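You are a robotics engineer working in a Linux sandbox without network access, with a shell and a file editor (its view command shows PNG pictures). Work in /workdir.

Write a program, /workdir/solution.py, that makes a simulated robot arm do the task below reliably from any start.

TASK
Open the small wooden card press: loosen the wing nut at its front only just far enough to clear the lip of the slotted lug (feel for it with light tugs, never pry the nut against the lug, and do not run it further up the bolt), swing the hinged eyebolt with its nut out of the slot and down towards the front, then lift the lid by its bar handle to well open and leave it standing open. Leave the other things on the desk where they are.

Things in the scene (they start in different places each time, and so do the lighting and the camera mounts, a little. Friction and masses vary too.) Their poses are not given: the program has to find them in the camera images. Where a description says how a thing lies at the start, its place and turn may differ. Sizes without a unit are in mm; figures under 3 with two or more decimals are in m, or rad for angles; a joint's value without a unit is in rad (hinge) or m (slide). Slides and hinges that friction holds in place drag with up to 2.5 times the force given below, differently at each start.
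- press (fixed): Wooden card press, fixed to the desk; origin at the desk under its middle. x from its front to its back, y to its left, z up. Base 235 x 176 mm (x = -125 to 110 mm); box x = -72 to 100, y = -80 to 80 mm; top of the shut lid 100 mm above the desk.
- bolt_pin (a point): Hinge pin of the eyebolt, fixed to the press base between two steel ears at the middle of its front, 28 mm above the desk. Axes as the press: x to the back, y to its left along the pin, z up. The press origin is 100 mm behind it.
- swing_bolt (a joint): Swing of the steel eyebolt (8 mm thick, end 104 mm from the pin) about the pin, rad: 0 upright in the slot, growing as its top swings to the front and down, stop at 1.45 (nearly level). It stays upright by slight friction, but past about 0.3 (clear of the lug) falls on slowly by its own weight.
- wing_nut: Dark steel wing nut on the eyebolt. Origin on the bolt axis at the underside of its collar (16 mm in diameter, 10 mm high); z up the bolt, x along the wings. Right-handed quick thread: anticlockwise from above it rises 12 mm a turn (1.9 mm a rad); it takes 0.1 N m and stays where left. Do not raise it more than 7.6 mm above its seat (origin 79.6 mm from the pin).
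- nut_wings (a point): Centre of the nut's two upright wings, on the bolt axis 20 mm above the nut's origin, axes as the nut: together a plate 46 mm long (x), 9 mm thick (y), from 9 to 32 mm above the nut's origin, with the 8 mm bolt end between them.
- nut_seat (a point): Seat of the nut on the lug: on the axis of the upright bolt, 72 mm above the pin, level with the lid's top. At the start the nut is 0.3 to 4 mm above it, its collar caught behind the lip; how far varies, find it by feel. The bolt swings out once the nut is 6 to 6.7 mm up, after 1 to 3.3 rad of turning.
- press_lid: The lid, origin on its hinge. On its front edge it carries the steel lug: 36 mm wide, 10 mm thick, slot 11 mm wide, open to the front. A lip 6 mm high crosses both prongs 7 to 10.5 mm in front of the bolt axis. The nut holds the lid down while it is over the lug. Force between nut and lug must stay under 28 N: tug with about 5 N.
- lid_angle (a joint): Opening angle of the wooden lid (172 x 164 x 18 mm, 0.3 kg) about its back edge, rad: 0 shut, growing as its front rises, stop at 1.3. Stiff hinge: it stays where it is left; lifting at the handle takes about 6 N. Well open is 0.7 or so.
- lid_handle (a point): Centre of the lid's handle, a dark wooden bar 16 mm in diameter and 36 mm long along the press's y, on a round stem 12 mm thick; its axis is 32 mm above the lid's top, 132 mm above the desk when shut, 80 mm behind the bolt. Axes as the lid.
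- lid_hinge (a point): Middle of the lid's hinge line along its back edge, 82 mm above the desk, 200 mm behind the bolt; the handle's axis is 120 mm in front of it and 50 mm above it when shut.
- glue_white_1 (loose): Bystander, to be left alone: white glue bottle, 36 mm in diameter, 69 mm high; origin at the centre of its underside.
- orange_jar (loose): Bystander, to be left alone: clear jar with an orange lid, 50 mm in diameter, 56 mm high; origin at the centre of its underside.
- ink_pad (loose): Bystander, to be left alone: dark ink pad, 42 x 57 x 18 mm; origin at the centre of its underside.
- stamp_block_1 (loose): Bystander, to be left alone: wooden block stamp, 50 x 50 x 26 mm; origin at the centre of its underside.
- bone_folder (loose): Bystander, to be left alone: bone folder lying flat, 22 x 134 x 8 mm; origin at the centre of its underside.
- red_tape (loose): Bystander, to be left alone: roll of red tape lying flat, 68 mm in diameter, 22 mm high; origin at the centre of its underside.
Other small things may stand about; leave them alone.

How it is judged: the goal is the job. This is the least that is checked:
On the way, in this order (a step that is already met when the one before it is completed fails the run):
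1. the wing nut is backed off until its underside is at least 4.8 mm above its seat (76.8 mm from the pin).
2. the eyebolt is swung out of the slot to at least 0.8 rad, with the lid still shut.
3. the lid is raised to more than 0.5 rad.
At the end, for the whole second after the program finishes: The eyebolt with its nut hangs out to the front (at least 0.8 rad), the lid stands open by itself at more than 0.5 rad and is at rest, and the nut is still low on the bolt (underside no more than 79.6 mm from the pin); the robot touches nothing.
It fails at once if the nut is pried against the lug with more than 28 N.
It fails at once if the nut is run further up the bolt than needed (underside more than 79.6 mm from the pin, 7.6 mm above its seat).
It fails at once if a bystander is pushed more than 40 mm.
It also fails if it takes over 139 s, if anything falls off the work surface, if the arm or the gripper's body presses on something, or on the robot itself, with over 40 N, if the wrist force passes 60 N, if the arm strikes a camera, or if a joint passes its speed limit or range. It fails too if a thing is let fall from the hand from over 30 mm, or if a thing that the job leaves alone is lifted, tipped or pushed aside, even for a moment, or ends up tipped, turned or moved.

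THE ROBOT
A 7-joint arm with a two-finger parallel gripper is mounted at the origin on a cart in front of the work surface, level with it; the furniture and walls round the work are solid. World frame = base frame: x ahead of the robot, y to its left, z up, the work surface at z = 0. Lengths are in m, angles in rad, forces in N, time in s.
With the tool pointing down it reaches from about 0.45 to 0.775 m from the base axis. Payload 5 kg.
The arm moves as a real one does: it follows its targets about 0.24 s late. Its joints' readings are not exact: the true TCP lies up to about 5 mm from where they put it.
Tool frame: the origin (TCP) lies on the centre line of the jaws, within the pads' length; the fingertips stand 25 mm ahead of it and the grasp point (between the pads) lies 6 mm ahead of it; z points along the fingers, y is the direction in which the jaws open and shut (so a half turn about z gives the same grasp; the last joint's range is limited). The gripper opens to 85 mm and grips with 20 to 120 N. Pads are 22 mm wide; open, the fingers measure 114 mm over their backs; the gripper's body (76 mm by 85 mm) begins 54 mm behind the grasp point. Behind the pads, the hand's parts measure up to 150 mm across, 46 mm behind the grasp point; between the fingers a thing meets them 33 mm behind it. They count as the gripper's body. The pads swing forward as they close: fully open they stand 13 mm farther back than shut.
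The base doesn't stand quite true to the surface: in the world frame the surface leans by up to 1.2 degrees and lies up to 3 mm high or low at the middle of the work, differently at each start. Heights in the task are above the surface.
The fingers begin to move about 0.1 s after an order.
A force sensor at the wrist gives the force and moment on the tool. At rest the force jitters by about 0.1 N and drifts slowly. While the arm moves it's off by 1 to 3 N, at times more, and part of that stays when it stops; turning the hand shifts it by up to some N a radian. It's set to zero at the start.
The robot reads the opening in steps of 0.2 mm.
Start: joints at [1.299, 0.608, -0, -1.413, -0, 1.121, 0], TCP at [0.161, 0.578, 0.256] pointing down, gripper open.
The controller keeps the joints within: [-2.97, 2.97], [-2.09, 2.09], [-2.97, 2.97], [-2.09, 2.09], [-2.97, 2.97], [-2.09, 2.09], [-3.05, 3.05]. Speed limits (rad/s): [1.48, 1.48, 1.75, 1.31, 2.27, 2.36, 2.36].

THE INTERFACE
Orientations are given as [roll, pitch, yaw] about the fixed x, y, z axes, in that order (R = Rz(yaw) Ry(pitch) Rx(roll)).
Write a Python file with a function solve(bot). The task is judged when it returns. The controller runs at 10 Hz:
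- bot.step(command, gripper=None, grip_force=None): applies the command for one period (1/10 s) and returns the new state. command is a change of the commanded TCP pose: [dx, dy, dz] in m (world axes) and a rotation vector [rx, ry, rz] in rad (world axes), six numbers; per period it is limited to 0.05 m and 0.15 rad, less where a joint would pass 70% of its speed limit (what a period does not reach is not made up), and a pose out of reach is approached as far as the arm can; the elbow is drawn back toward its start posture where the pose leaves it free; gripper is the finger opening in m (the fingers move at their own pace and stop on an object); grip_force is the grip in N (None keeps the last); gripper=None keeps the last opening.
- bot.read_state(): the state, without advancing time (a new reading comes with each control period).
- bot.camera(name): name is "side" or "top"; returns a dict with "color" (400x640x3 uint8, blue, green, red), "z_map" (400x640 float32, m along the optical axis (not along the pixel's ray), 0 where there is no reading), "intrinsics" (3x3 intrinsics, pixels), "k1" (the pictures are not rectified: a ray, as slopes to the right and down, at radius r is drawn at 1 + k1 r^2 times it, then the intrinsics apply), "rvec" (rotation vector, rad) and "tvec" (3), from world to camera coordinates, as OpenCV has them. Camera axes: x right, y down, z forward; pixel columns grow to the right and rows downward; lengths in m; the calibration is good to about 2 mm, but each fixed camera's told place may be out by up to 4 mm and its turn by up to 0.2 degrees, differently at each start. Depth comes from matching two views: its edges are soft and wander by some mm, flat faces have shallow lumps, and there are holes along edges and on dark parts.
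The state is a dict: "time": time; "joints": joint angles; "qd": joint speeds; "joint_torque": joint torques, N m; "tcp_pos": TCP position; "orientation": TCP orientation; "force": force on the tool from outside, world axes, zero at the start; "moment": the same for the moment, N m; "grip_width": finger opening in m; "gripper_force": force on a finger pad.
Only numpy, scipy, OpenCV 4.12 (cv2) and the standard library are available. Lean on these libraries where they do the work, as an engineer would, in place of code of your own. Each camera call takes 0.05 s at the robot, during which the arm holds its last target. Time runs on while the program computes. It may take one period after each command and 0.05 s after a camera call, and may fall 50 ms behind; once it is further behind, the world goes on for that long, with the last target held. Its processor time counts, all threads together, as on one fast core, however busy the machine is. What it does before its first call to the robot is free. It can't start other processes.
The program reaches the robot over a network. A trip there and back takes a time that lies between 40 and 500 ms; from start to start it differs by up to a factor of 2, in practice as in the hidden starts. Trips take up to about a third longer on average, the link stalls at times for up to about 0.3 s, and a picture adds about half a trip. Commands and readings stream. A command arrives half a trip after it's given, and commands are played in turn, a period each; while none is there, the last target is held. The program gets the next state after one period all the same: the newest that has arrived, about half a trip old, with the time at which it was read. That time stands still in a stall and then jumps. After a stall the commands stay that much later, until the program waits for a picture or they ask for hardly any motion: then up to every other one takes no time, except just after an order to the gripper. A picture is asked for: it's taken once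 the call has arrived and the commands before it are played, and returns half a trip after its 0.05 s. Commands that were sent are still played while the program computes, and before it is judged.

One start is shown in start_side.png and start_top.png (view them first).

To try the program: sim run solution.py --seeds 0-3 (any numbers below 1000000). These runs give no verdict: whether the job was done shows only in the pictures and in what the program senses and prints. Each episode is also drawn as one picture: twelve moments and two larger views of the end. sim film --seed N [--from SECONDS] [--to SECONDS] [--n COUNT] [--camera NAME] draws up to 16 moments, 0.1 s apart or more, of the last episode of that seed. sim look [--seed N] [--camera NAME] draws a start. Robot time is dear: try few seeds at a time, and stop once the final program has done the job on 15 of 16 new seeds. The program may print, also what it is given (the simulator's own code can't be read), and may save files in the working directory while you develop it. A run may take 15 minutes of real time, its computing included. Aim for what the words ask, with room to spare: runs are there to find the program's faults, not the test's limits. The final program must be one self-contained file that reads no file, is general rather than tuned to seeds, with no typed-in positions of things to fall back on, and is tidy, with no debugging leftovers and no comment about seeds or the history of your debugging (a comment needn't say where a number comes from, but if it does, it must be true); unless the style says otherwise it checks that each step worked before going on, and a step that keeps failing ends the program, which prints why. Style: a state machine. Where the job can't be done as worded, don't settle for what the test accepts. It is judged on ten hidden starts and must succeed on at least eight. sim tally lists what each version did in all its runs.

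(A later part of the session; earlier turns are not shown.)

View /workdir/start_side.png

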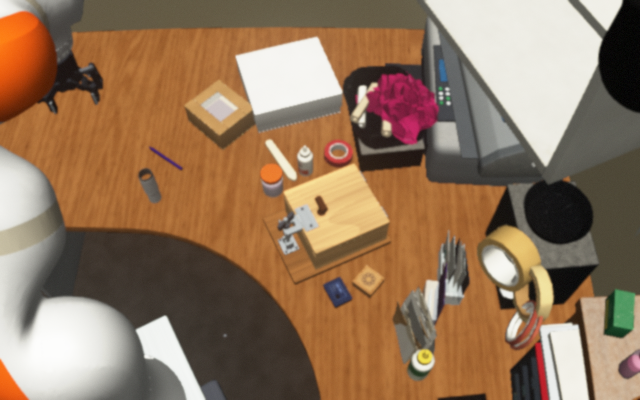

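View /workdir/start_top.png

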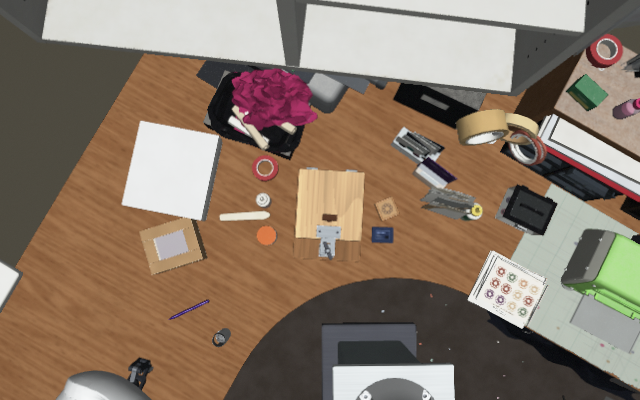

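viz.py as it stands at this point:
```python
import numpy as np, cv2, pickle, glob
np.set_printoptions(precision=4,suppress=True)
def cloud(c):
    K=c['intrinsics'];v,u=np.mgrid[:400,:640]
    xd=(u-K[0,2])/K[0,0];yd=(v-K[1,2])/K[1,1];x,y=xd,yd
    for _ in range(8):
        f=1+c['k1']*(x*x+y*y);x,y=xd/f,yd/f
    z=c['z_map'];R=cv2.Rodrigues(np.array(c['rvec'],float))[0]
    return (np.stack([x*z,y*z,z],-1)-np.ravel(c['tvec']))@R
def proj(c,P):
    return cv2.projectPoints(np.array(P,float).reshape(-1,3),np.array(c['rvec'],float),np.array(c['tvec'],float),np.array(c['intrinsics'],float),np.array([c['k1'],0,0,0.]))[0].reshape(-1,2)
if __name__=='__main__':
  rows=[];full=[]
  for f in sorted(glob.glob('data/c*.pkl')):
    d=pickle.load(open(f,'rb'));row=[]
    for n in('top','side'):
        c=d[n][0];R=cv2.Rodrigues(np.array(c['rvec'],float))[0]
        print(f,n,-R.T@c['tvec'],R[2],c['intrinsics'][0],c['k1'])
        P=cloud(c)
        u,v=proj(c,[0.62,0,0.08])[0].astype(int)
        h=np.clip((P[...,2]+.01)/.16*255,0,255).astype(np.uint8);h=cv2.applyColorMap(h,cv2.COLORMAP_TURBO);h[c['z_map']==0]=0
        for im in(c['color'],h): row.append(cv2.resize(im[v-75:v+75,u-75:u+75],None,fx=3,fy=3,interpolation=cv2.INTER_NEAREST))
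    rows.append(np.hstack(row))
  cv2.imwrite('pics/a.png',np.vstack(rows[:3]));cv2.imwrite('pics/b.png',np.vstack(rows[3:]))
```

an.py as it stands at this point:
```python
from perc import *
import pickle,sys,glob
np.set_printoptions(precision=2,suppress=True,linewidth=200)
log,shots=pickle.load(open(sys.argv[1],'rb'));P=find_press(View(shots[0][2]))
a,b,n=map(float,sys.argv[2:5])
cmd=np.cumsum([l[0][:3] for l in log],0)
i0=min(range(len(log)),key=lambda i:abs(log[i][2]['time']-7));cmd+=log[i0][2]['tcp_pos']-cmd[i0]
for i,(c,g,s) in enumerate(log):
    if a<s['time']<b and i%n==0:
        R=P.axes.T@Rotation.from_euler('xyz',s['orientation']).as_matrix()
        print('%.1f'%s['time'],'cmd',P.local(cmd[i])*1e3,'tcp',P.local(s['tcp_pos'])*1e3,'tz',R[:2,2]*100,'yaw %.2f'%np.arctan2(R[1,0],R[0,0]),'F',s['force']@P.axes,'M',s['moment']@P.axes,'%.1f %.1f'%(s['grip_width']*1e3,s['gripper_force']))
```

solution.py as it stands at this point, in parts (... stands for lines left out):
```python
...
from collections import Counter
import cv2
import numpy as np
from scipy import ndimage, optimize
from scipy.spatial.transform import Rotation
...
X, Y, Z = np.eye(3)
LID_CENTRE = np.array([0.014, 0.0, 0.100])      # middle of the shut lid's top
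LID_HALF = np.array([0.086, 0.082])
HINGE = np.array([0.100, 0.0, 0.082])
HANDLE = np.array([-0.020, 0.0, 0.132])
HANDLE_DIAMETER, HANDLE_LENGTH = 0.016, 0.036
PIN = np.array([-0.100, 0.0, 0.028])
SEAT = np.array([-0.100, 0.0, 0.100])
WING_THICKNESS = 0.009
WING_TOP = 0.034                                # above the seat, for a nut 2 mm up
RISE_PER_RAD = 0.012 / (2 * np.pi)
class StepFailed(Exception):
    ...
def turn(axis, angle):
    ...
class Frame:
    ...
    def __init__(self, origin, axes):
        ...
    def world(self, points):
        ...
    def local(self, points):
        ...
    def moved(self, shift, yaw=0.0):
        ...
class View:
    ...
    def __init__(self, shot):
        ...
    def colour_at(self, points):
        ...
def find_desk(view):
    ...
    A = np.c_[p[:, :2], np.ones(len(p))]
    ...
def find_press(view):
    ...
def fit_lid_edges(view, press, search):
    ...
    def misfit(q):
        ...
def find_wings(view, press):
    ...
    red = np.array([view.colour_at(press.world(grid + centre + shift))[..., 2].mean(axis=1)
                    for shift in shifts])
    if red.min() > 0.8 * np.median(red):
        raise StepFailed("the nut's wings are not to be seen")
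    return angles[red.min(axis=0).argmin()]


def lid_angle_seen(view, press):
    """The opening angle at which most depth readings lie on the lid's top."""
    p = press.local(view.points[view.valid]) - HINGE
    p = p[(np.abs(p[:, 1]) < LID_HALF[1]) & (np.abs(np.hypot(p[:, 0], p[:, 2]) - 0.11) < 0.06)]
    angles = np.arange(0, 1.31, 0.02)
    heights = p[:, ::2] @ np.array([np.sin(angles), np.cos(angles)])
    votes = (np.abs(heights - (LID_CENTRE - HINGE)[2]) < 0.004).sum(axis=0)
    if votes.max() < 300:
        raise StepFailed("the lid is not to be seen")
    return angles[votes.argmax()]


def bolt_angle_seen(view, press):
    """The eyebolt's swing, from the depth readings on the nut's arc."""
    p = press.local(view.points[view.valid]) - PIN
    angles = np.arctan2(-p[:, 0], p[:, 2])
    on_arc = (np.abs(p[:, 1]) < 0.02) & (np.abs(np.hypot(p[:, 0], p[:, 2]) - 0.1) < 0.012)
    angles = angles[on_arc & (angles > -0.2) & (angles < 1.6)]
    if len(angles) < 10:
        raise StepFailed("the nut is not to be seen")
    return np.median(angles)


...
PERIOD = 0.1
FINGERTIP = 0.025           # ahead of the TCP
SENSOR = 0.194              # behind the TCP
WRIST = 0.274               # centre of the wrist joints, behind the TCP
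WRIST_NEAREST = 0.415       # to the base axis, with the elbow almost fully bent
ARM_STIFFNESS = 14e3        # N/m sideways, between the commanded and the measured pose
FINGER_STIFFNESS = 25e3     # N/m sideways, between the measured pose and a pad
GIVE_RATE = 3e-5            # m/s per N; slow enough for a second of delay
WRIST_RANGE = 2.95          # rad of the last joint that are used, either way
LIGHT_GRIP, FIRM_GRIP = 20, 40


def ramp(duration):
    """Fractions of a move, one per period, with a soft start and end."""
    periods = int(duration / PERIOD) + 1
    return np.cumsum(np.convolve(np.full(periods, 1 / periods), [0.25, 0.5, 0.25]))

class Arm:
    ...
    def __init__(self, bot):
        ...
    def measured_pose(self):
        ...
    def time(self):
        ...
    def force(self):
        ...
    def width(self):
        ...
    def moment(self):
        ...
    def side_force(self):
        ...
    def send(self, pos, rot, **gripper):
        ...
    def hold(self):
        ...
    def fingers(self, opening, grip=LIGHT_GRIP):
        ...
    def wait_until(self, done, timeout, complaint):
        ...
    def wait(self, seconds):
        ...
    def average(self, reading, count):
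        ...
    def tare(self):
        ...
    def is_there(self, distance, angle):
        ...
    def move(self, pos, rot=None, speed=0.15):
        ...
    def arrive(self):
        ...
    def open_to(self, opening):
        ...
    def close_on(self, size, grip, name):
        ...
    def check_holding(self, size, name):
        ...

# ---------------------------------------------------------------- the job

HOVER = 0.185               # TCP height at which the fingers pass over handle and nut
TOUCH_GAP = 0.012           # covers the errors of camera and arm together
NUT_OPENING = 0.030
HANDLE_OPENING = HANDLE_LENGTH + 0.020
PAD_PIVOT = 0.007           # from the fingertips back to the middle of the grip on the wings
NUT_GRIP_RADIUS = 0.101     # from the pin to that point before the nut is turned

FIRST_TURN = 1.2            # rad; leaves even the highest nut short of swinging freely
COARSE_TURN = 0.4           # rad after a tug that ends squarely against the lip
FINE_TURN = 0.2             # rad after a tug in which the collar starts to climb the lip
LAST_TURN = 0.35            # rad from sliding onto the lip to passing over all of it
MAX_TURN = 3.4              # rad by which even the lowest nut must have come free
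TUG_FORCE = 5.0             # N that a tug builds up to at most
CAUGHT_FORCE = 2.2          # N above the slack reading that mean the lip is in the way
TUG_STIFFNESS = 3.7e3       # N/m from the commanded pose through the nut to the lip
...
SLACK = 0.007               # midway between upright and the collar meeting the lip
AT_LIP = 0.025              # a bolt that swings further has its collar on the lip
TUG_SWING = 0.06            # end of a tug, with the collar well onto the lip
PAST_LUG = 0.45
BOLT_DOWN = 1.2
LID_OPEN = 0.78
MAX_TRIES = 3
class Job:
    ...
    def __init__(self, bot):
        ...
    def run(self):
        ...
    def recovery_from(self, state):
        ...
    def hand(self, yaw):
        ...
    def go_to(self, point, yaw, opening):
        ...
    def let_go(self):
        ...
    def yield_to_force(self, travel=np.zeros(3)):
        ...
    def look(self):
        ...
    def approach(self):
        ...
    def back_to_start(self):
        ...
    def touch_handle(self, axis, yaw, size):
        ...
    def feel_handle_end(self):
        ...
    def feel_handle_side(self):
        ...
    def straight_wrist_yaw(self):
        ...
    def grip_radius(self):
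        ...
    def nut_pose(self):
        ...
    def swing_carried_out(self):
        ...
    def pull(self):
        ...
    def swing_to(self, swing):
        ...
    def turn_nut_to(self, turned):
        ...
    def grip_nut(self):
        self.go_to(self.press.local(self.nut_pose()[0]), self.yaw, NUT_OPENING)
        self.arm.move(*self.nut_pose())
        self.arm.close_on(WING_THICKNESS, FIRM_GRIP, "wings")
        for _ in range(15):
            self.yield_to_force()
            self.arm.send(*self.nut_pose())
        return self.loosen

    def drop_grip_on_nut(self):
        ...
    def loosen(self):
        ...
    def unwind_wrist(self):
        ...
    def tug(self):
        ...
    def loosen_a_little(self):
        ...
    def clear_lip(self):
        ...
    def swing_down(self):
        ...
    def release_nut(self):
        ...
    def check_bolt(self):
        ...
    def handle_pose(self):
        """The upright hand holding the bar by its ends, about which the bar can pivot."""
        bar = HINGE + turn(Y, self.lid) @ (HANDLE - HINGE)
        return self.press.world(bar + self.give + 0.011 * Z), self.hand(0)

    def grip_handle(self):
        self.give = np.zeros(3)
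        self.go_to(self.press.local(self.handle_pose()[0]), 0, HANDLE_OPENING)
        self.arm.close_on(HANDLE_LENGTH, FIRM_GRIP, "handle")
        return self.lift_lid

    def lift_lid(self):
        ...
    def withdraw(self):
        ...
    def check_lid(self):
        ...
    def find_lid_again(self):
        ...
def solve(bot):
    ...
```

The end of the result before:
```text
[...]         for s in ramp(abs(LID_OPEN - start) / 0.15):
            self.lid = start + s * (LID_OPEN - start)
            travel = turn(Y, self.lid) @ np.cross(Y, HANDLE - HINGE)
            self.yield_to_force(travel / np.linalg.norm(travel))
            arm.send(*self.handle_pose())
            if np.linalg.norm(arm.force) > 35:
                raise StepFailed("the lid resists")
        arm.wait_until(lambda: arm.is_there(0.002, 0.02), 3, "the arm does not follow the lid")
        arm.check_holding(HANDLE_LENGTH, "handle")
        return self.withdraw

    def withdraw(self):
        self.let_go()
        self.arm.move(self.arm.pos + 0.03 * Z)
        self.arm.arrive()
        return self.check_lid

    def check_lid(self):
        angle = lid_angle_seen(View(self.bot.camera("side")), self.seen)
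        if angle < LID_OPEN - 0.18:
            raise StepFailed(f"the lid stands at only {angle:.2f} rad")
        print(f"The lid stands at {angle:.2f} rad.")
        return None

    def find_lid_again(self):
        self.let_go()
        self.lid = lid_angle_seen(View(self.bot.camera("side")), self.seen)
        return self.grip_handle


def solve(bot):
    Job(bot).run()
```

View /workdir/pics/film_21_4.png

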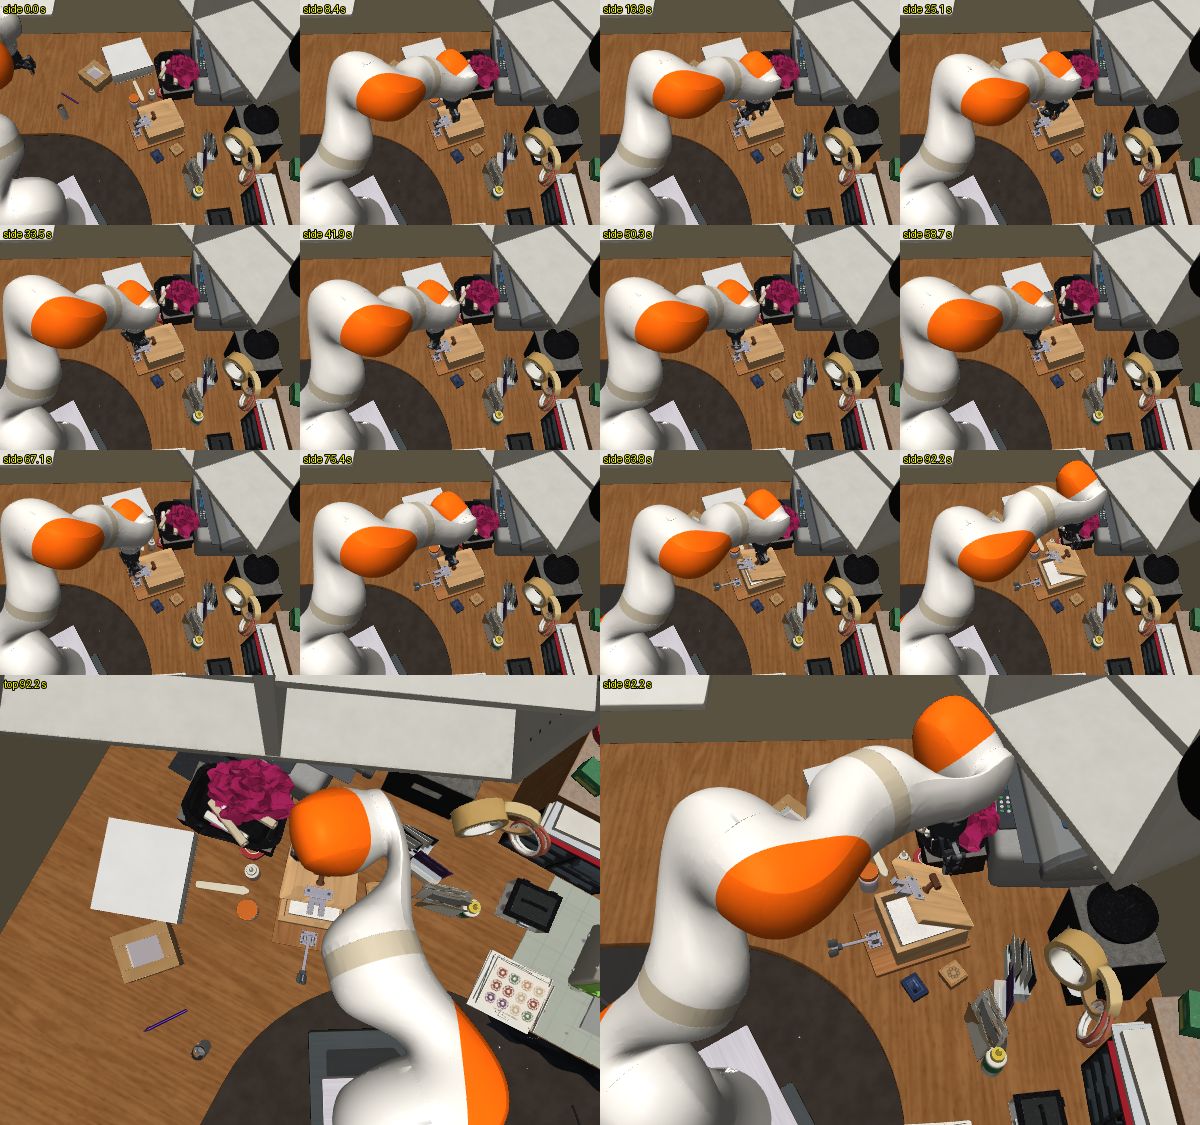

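```bash
cd /workdir; python - <<'E'
from solution import *
import pickle
log,shots=pickle.load(open('logs/011_1455.pkl','rb'))
v=View(shots[0][2]);p=v.points[v.valid];p=p[(p[:,2]>.2)&(p[:,0]>.66)]
for i in (-60,-35,-1):
  s=log[i][2]
  for h in(.05,.15,.274,.33):
    c=s['tcp_pos']+h*Z;d=np.linalg.norm(p-c,axis=1);print(c.round(3),d.min().round(3),p[d.argmin()].round(3))
q=p[(p[:,2]>.4)&(abs(p[:,1]-.15)<.15)];print(q[:,0].min(),np.percentile(q[:,2],[1,50,99]))
E
```

```text
[0.602 0.158 0.238] 0.231 [0.825 0.139 0.293]
[0.602 0.158 0.338] 0.203 [0.795 0.151 0.4  ]
[0.602 0.158 0.462] 0.169 [0.768 0.154 0.494]
[0.602 0.158 0.518] 0.162 [0.764 0.155 0.519]
[0.639 0.15  0.263] 0.188 [0.825 0.139 0.293]
[0.639 0.15  0.363] 0.16 [0.792 0.145 0.408]
[0.639 0.15  0.487] 0.128 [0.764 0.155 0.513]
[0.639 0.15  0.543] 0.127 [0.764 0.155 0.519]
[0.643 0.149 0.345] 0.161 [0.798 0.142 0.39 ]
[0.643 0.149 0.445] 0.134 [0.771 0.149 0.483]
[0.643 0.149 0.569] 0.13 [0.765 0.145 0.521]
[0.643 0.149 0.625] 0.159 [0.765 0.145 0.521]
0.747500817290061 [0.49992789 0.52074252 0.7782792 ]
```

```bash
cd /workdir; python - <<'E'
s=open('solution.py').read()
def rep(a,b):
    global s
    assert s.count(a)==1,a
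    s=s.replace(a,b)
rep('''        """The upright hand holding the bar by its ends, about which the bar can pivot."""
        bar = HINGE + turn(Y, self.lid) @ (HANDLE - HINGE)
        return self.press.world(bar + self.give + 0.011 * Z), self.hand(0)
''','''        """The hand holding the bar by its ends, about which the bar can pivot.

        It leans to the front as the lid rises, to keep the wrist from the furniture behind.
        """
        bar = HINGE + turn(Y, self.lid) @ (HANDLE - HINGE)
        rot = self.hand(0) @ turn(Y, 0.15 * self.lid)
        return self.press.world(bar + self.give) - 0.011 * rot[:, 2], rot
''')
rep('''0, HANDLE_OPENING)
''','''0, HANDLE_OPENING)
        self.arm.move(*self.handle_pose())
''')
open('solution.py','w').write(s)
from solution import *
j=Job.__new__(Job);j.give=np.zeros(3);j.lid=.78;j.press=Frame(np.zeros(3),np.eye(3));print(j.handle_pose()[1][:,2],'(tool z: +x means the wrist is toward the robot)')
E
sim run solution.py --seeds 100-103
```

```text
[ 1.16733247e-01 -1.21627426e-16 -9.93163304e-01] (tool z: +x means the wrist is toward the robot)
seed 100: ran (86.7 s)
  peaks (forces smoothed over 0.04 s; joint_speed as a share of its limit): {'wrist_N': 19.32, 'joint_speed': 0.45}
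  printed:
    Press found; the nut's wings stand at 0.92 rad.
    Nut loosened by 2.75 rad; the bolt hangs at 1.43 rad.
    The lid stands at 0.68 rad.
    The press is open.
seed 101: ran (69.83 s)
  peaks (forces smoothed over 0.04 s; joint_speed as a share of its limit): {'wrist_N': 21.66, 'joint_speed': 0.4}
  printed:
    Press found; the nut's wings stand at 2.04 rad.
    Nut loosened by 1.55 rad; the bolt hangs at 1.44 rad.
    The lid stands at 0.70 rad.
    The press is open.
seed 102: ran (73.34 s)
  peaks (forces smoothed over 0.04 s; joint_speed as a share of its limit): {'wrist_N': 17.55, 'joint_speed': 0.4}
  printed:
    Press found; the nut's wings stand at 1.18 rad.
    Nut loosened by 2.35 rad; the bolt hangs at 1.47 rad.
    The lid stands at 0.62 rad.
    The press is open.
seed 103: ran (83.97 s)
  peaks (forces smoothed over 0.04 s; joint_speed as a share of its limit): {'wrist_N': 19.45, 'joint_speed': 0.4}
  printed:
    Press found; the nut's wings stand at 0.18 rad.
    Nut loosened by 3.35 rad; the bolt hangs at 1.35 rad.
    The lid stands at 0.70 rad.
    The press is open.
seed 100 drawn, picture: /workdir/pics/film_26_100.png
seed 101 drawn, picture: /workdir/pics/film_26_101.png
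seed 102 drawn, picture: /workdir/pics/film_26_102.png
seed 103 drawn, picture: /workdir/pics/film_26_103.png
4 run
```

```bash
cd /workdir; python - <<'E'
s=open('solution.py').read()
a=s.index('def lid_angle_seen');b=s.index('def bolt_angle_seen')
s=s[:a]+'''def lid_angle_seen(view, press):
    """The slope on which most depth readings near the lid's top lie.

    The plane's height is left free, as the cameras disagree on places by some mm.
    """
    p = press.local(view.points[view.valid]) - HINGE
    p = p[(np.abs(p[:, 1]) < LID_HALF[1]) & (np.abs(np.hypot(p[:, 0], p[:, 2]) - 0.1) < 0.07)]
    angles = np.arange(0, 1.31, 0.01)
    heights = np.c_[np.sin(angles), np.cos(angles)] @ p[:, ::2].T - (LID_CENTRE - HINGE)[2]
    counts = np.array([np.histogram(row, 40, (-0.02, 0.02))[0] for row in heights], float)
    votes = ndimage.gaussian_filter1d(counts, 1.5, axis=1).max(axis=1)
    if votes.max() < 40:
        raise StepFailed("the lid is not to be seen")
    return angles[votes.argmax()]


'''+s[b:]
open('solution.py','w').write(s)
open('t.py','w').write(s.replace("    if votes.max() < 40","    print(round(votes.max()),end=' ')\n    if votes.max() < 40"))
from t import *
import pickle,glob,time
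for f in sorted(glob.glob('logs/*')):
    log,shots=pickle.load(open(f,'rb'));P=find_press(View(shots[0][2]))
    print(f,[round(float(lid_angle_seen(View(x[2]),P)),2) for x in shots[1:]])
E
```

View /workdir/pics/film_26_102.png

```text
408 360 logs/000_1126.pkl [0.0, 0.74]
logs/001_1224.pkl []
385 341 logs/002_1257.pkl [0.0, 0.72]
502 439 logs/003_1258.pkl [0.0, 0.72]
382 348 logs/004_1259.pkl [0.01, 0.72]
logs/005_1381.pkl []
logs/006_1375.pkl []
logs/007_1379.pkl []
logs/008_1382.pkl []
397 279 logs/009_1456.pkl [0.02, 0.73]
363 346 logs/010_1457.pkl [0.0, 0.71]
431 414 logs/011_1455.pkl [0.0, 0.7]
395 391 logs/012_1452.pkl [0.0, 0.69]
393 407 423 346 logs/013_1535.pkl [0.0, 0.01, 0.31, 0.73]
```

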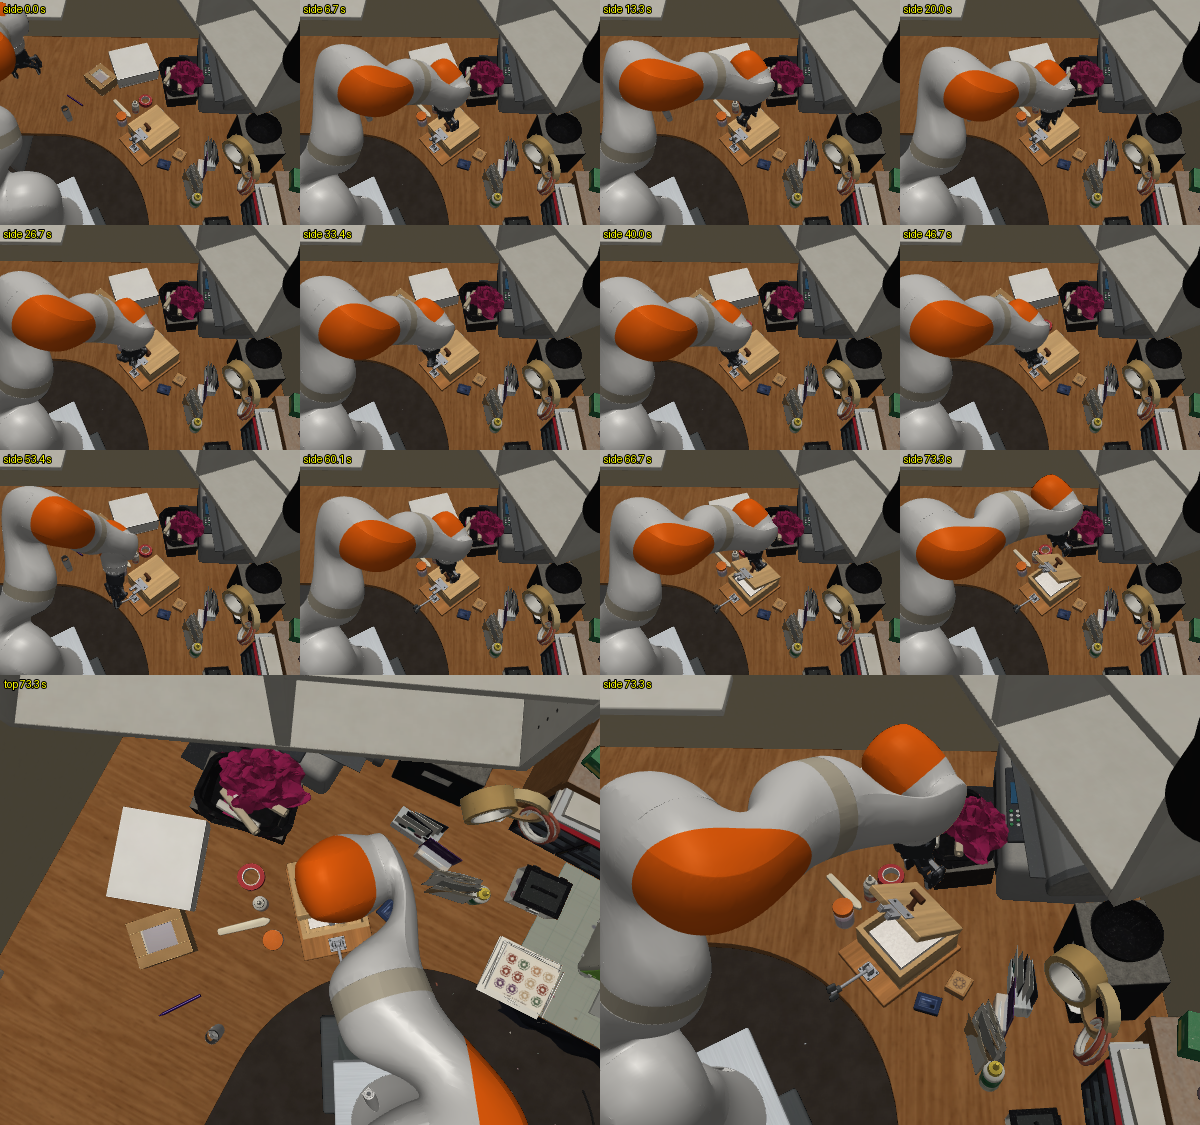

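```bash
cd /workdir; python - <<'E'
from solution import *
from viz import proj
import pickle,glob
rows=[]
for f in ('logs/009_1456.pkl','logs/011_1455.pkl','logs/012_1452.pkl'):
    log,shots=pickle.load(open(f,'rb'));P=find_press(View(shots[0][2]));row=[]
    for sh,angs in((shots[1][2],(0,)),(shots[2][2],(.70,.78))):
        u,v=proj(sh,P.world([0,0,.13]))[0].astype(int);im=cv2.resize(sh['color'][v-70:v+50,u-60:u+70],None,fx=5,fy=5,interpolation=cv2.INTER_CUBIC)
        for a,c in zip(angs,((0,0,255),(0,255,0))):
            pts=np.array([[.1,.082,.1],[-.072,.082,.1],[-.072,-.082,.1],[.1,-.082,.1]]);q=proj(sh,P.world(HINGE+(pts-HINGE)@turn(Y,a).T))
            cv2.polylines(im,[((q-[u-60,v-70]+.5)*5).astype(np.int32)],True,c)
        row.append(im)
    rows.append(np.vstack(row))
cv2.imwrite('pics/a.png',np.hstack(rows))
E
python an.py logs/011* 79 89 4 | cut -c1-6,68-
```

View /workdir/pics/a.png

```text
79.1 c1 -0.01] yaw -0.00 F [0.08 0.45 0.01] M [ 0.03 -0.02 -0.01] 56.1 0.0
79.5 c-0.] yaw -0.00 F [ 0.11  0.51 -0.02] M [ 0.02 -0.01 -0.  ] 56.1 0.0
79.9 c  -0.01] yaw -0.00 F [0.06 0.38 0.04] M [ 0.02 -0.02 -0.01] 39.0 0.0
80.3 c 0.01] yaw -0.00 F [-2.12  0.05  7.23] M [-0.07  0.45 -0.04] 35.0 39.1
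80.7 c 0.] yaw -0.00 F [-1.58  0.32  5.21] M [-0.02  0.31 -0.04] 35.0 39.3
81.1 c6 -0.01] yaw -0.00 F [  0.06   2.31 -10.77] M [ 0.48 -0.05 -0.04] 35.0 40.9
81.5 c9 -0.03] yaw 0.00 F [  1.15   2.41 -13.22] M [ 0.4   0.08 -0.  ] 35.0 41.4
81.9 c1 -0.03] yaw 0.00 F [  0.19   2.78 -14.46] M [0.41 0.19 0.02] 35.0 41.3
82.3 c2 -0.05] yaw -0.00 F [  0.07   1.31 -13.42] M [ 0.16  0.27 -0.01] 35.0 41.4
82.7 c5 -0.06] yaw -0.00 F [ -2.24   0.57 -13.08] M [ 0.07  0.61 -0.08] 35.0 41.4
83.1 c9 -0.08] yaw -0.00 F [ -3.87   0.09 -12.47] M [ 0.01  0.89 -0.07] 35.0 41.3
83.5 c2 -0.09] yaw 0.00 F [ -3.46  -0.24 -11.59] M [-0.12  0.97 -0.1 ] 35.0 41.2
83.9 c2 -0.1 ] yaw -0.00 F [ -5.77  -1.01 -10.95] M [-0.19  1.38 -0.11] 35.0 41.2
84.2 c5 -0.11] yaw -0.00 F [ -6.74  -1.71 -10.46] M [-0.33  1.62  0.03] 35.0 41.2
84.7 c6 -0.11] yaw -0.00 F [-7.48 -2.14 -8.83] M [-0.38  1.76 -0.13] 34.8 41.1
85.1 c7 -0.12] yaw -0.00 F [-8.39 -1.74 -8.06] M [-0.48  1.96 -0.14] 34.8 40.9
85.5 c8 -0.12] yaw -0.00 F [-9.02 -2.46 -6.99] M [-0.55  2.03 -0.11] 34.8 41.1
85.9 c8 -0.12] yaw 0.00 F [-7.63 -3.01 -8.23] M [-0.71  1.84 -0.14] 34.8 40.7
86.3 c  -0.13] yaw 0.00 F [-8.41 -3.16 -7.73] M [-0.67  1.98  0.  ] 34.8 40.6
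86.7 c9 -0.12] yaw -0.00 F [-9.77 -2.89 -5.15] M [-0.69  2.2  -0.14] 34.8 40.7
87.1 c8 -0.12] yaw -0.00 F [-9.8  -3.01 -5.17] M [-0.69  2.24 -0.15] 34.8 40.7
87.4 c-0.] yaw -0.00 F [ 0.03  0.51 -0.06] M [ 0.02 -0.01 -0.  ] 54.8 0.0
87.9 c 0.] yaw -0.00 F [ 0.1   0.31 -0.19] M [ 0.02 -0.01 -0.01] 54.8 0.0
88.3 c1 -0.01] yaw -0.00 F [-0.2   0.49 -0.47] M [ 0.02 -0.01 -0.01] 54.8 0.0
88.7 c1 -0.  ] yaw -0.00 F [ 0.73 -0.12 -0.43] M [ 0.02 -0.02 -0.  ] 54.8 0.0
```

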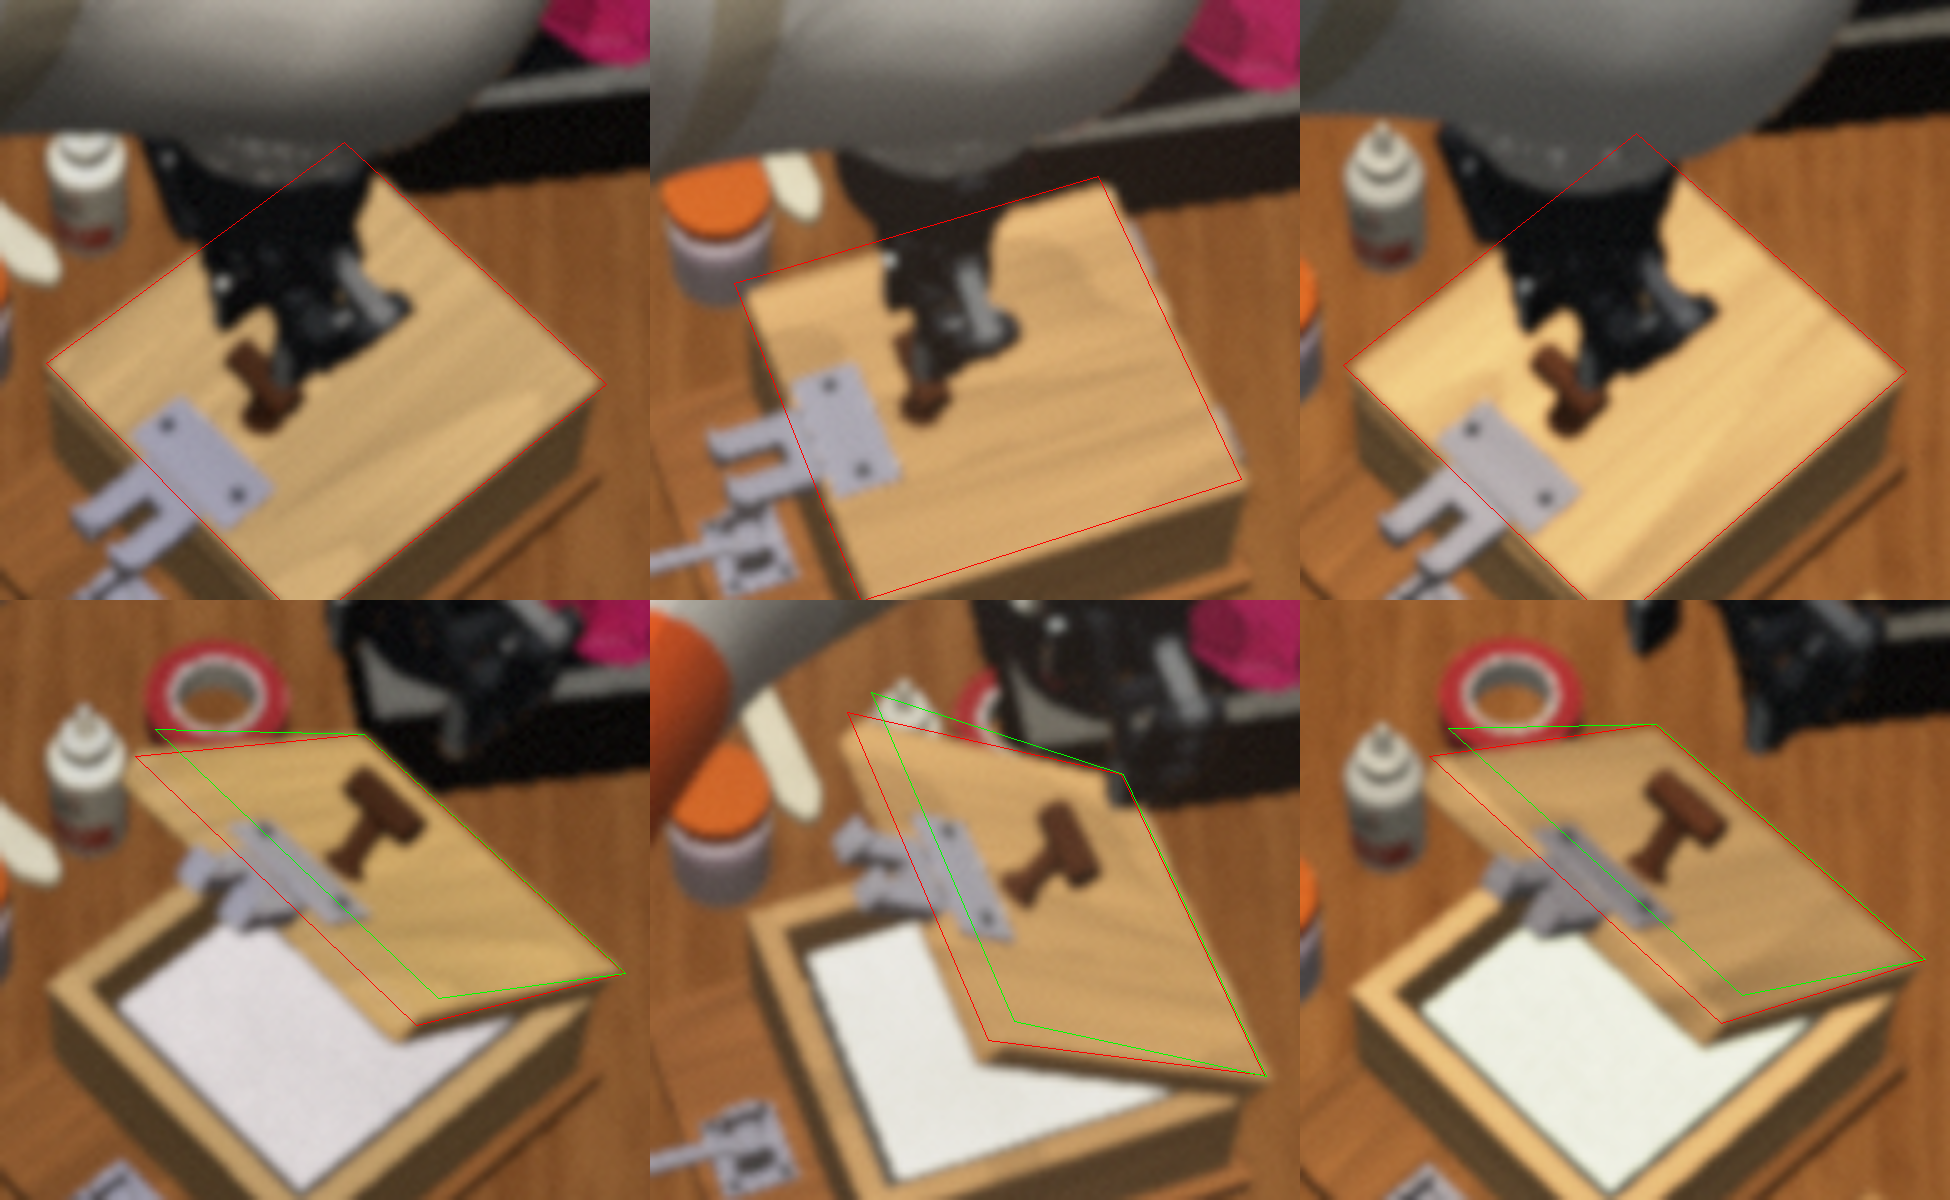

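```bash
cd /workdir; python - <<'E'
s=open('solution.py').read()
def rep(a,b):
    global s
    assert s.count(a)==1,a
    s=s.replace(a,b)
rep("LIGHT_GRIP, FIRM_GRIP = 20, 40\n","LIGHT_GRIP = 20\n")
rep("WING_THICKNESS, FIRM_GRIP","WING_THICKNESS, NUT_GRIP")
rep("HANDLE_LENGTH, FIRM_GRIP","HANDLE_LENGTH, HANDLE_GRIP")
rep("PAD_PIVOT = 0.007 ","NUT_GRIP = 40\nHANDLE_GRIP = 100           # the pivoting bar creeps out of a lighter grip\nPAD_PIVOT = 0.007 ")
rep("- 0.011 * rot[:, 2], rot","- 0.008 * rot[:, 2], rot")
open('solution.py','w').write(s)
E
cat solution.py dbg.py logwrap.py > exp.py; sim run exp.py --seeds 102; python an.py $(ls logs/*|tail -1) 60 72 4 | cut -c1-6,68-
```

```text
seed 102: ran (81.14 s)
  peaks (forces smoothed over 0.04 s; joint_speed as a share of its limit): {'wrist_N': 24.48, 'joint_speed': 0.4}
  printed:
    Press found; the nut's wings stand at 1.18 rad.
      wings 1.18 r 0.470
      t21 offset [-4.1 -5.5 -3.7] peak 18
      t28 grip_nut peak 4 give [-0.  -0.   0.1] 
      t31 loosen peak 2 give [ 0.  -0.1  0.2] Mz -0.10
      t32 tug a=2.38 slack 0.9 rise 2.6 x 1.7 Fy 0.4
      t36 tug a=2.78 slack 0.9 rise 2.6 x 1.8 Fy 1.6
      t41 tug a=3.18 slack 1.0 rise 1.6 x 5.3 Fy 2.2
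      t44 clear_lip peak 4 give [0.  0.4 0.2] Mz -0.10
      t54 swing_down peak 12 give [-0.5  0.6  0.6] FINAL h=6.74 lip pull 3.1 pad 19..37 q4 -1.99
    Nut loosened by 2.35 rad; the bolt hangs at 1.47 rad.
    lift_lid failed (try 1 of 3): the jaws do not hold the handle
      t76 lift_lid peak 20 give [-0.2 -0.1  0.3] 
    The lid stands at 0.78 rad.
    The press is open.
    /workdir/logs/014_1764.pkl
seed 102 drawn, picture: /workdir/pics/film_27_102.png
1 run
60.2 c1 -0.01] yaw 0.00 F [-0.19  0.58 -0.41] M [-0.01  0.    0.  ] 56.1 0.0
60.5 c-0.] yaw -0.00 F [-0.12  0.05  0.12] M [-0.02  0.    0.  ] 56.1 0.0
61.0 c-0.] yaw -0.00 F [-0.17  0.12 -0.09] M [-0.02  0.01 -0.  ] 56.1 0.0
61.4 c-0.] yaw -0.00 F [-0.13  0.13 -0.12] M [-0.02  0.01 -0.  ] 56.1 0.0
61.8 c-0.] yaw -0.00 F [-0.14  0.18 -0.08] M [-0.01  0.01  0.01] 44.0 0.0
62.2 c-0.] yaw -0.00 F [-0.14  0.09 -0.01] M [-0.03  0.01  0.  ] 38.1 0.0
62.6 c1 -0.01] yaw -0.00 F [-4.39 -0.55 13.52] M [-0.16  0.86 -0.02] 33.9 98.1
63.0 c  -0.01] yaw -0.00 F [-4.03 -0.54 13.36] M [-0.16  0.81 -0.03] 33.9 98.0
63.4 c5 -0.01] yaw -0.00 F [-0.37  0.13 -9.34] M [-0.03  0.25 -0.04] 33.7 100.1
63.8 c2 -0.02] yaw -0.00 F [  1.29  -0.09 -15.35] M [-0.09  0.38 -0.03] 33.7 100.7
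64.2 c7 -0.03] yaw 0.00 F [  2.95  -0.8  -16.41] M [-0.48  0.12  0.36] 33.7 101.0
64.5 c  -0.02] yaw -0.00 F [  5.51  -0.86 -18.62] M [ 0.06 -0.25 -0.42] 33.7 101.2
65.0 c2 -0.03] yaw 0.00 F [  4.1   -1.13 -19.33] M [-0.52  0.02  0.34] 33.7 101.2
65.4 c2 -0.03] yaw 0.00 F [  3.73  -0.95 -18.49] M [-0.52  0.1   0.43] 33.7 101.5
65.7 c7 -0.03] yaw -0.00 F [  4.37  -1.21 -20.77] M [-0.09 -0.08 -0.62] 33.5 101.2
66.2 c8 -0.03] yaw 0.00 F [  3.25  -1.58 -19.07] M [-0.54  0.24  0.62] 33.5 101.3
66.6 c3 -0.03] yaw -0.00 F [  2.97  -1.78 -19.98] M [-0.18  0.24 -0.78] 33.5 101.2
67.0 c3 -0.03] yaw -0.00 F [  1.82  -1.27 -19.23] M [-0.23  0.53 -0.84] 33.3 101.1
67.4 c2 -0.03] yaw -0.00 F [ -0.16  -1.41 -19.61] M [-0.28  0.73 -0.94] 33.3 101.3
67.8 c2 -0.03] yaw -0.00 F [  1.93  -1.13 -21.19] M [-0.33  0.35 -1.07] 33.1 101.2
68.2 c1 -0.04] yaw -0.00 F [-9.21 -2.61 -7.51] M [-0.42  2.73 -1.07] 33.1 102.6
68.6 c5 -0.04] yaw -0.00 F [  0.18  -1.58 -19.71] M [-0.43  0.69 -1.21] 32.4 101.1
69.0 c3 -0.03] yaw -0.00 F [ -0.69  -1.68 -18.7 ] M [-0.43  0.83 -1.22] 32.4 101.2
69.4 c7 -0.  ] yaw -0.00 F [-0.17  0.15 -0.05] M [-0.01  0.14  0.  ] 52.3 0.0
69.8 c5 -0.01] yaw -0.00 F [ 0.16  0.26 -0.63] M [-0.01  0.14 -0.  ] 52.3 0.0
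70.7 c8 -0.  ] yaw 0.00 F [-0.1   0.15  0.13] M [-0.01  0.14 -0.01] 52.3 0.0
71.1 c9 -0.01] yaw 0.00 F [0.27 0.28 0.16] M [-0.02  0.14  0.01] 56.1 0.0
71.5 c2 -0.01] yaw -0.00 F [ 0.46 -0.18 -0.01] M [-0.01  0.04 -0.  ] 56.1 0.0
71.9 c5 -0.01] yaw 0.00 F [ 0.26 -0.18 -0.09] M [-0.01  0.01  0.  ] 56.1 0.0
```

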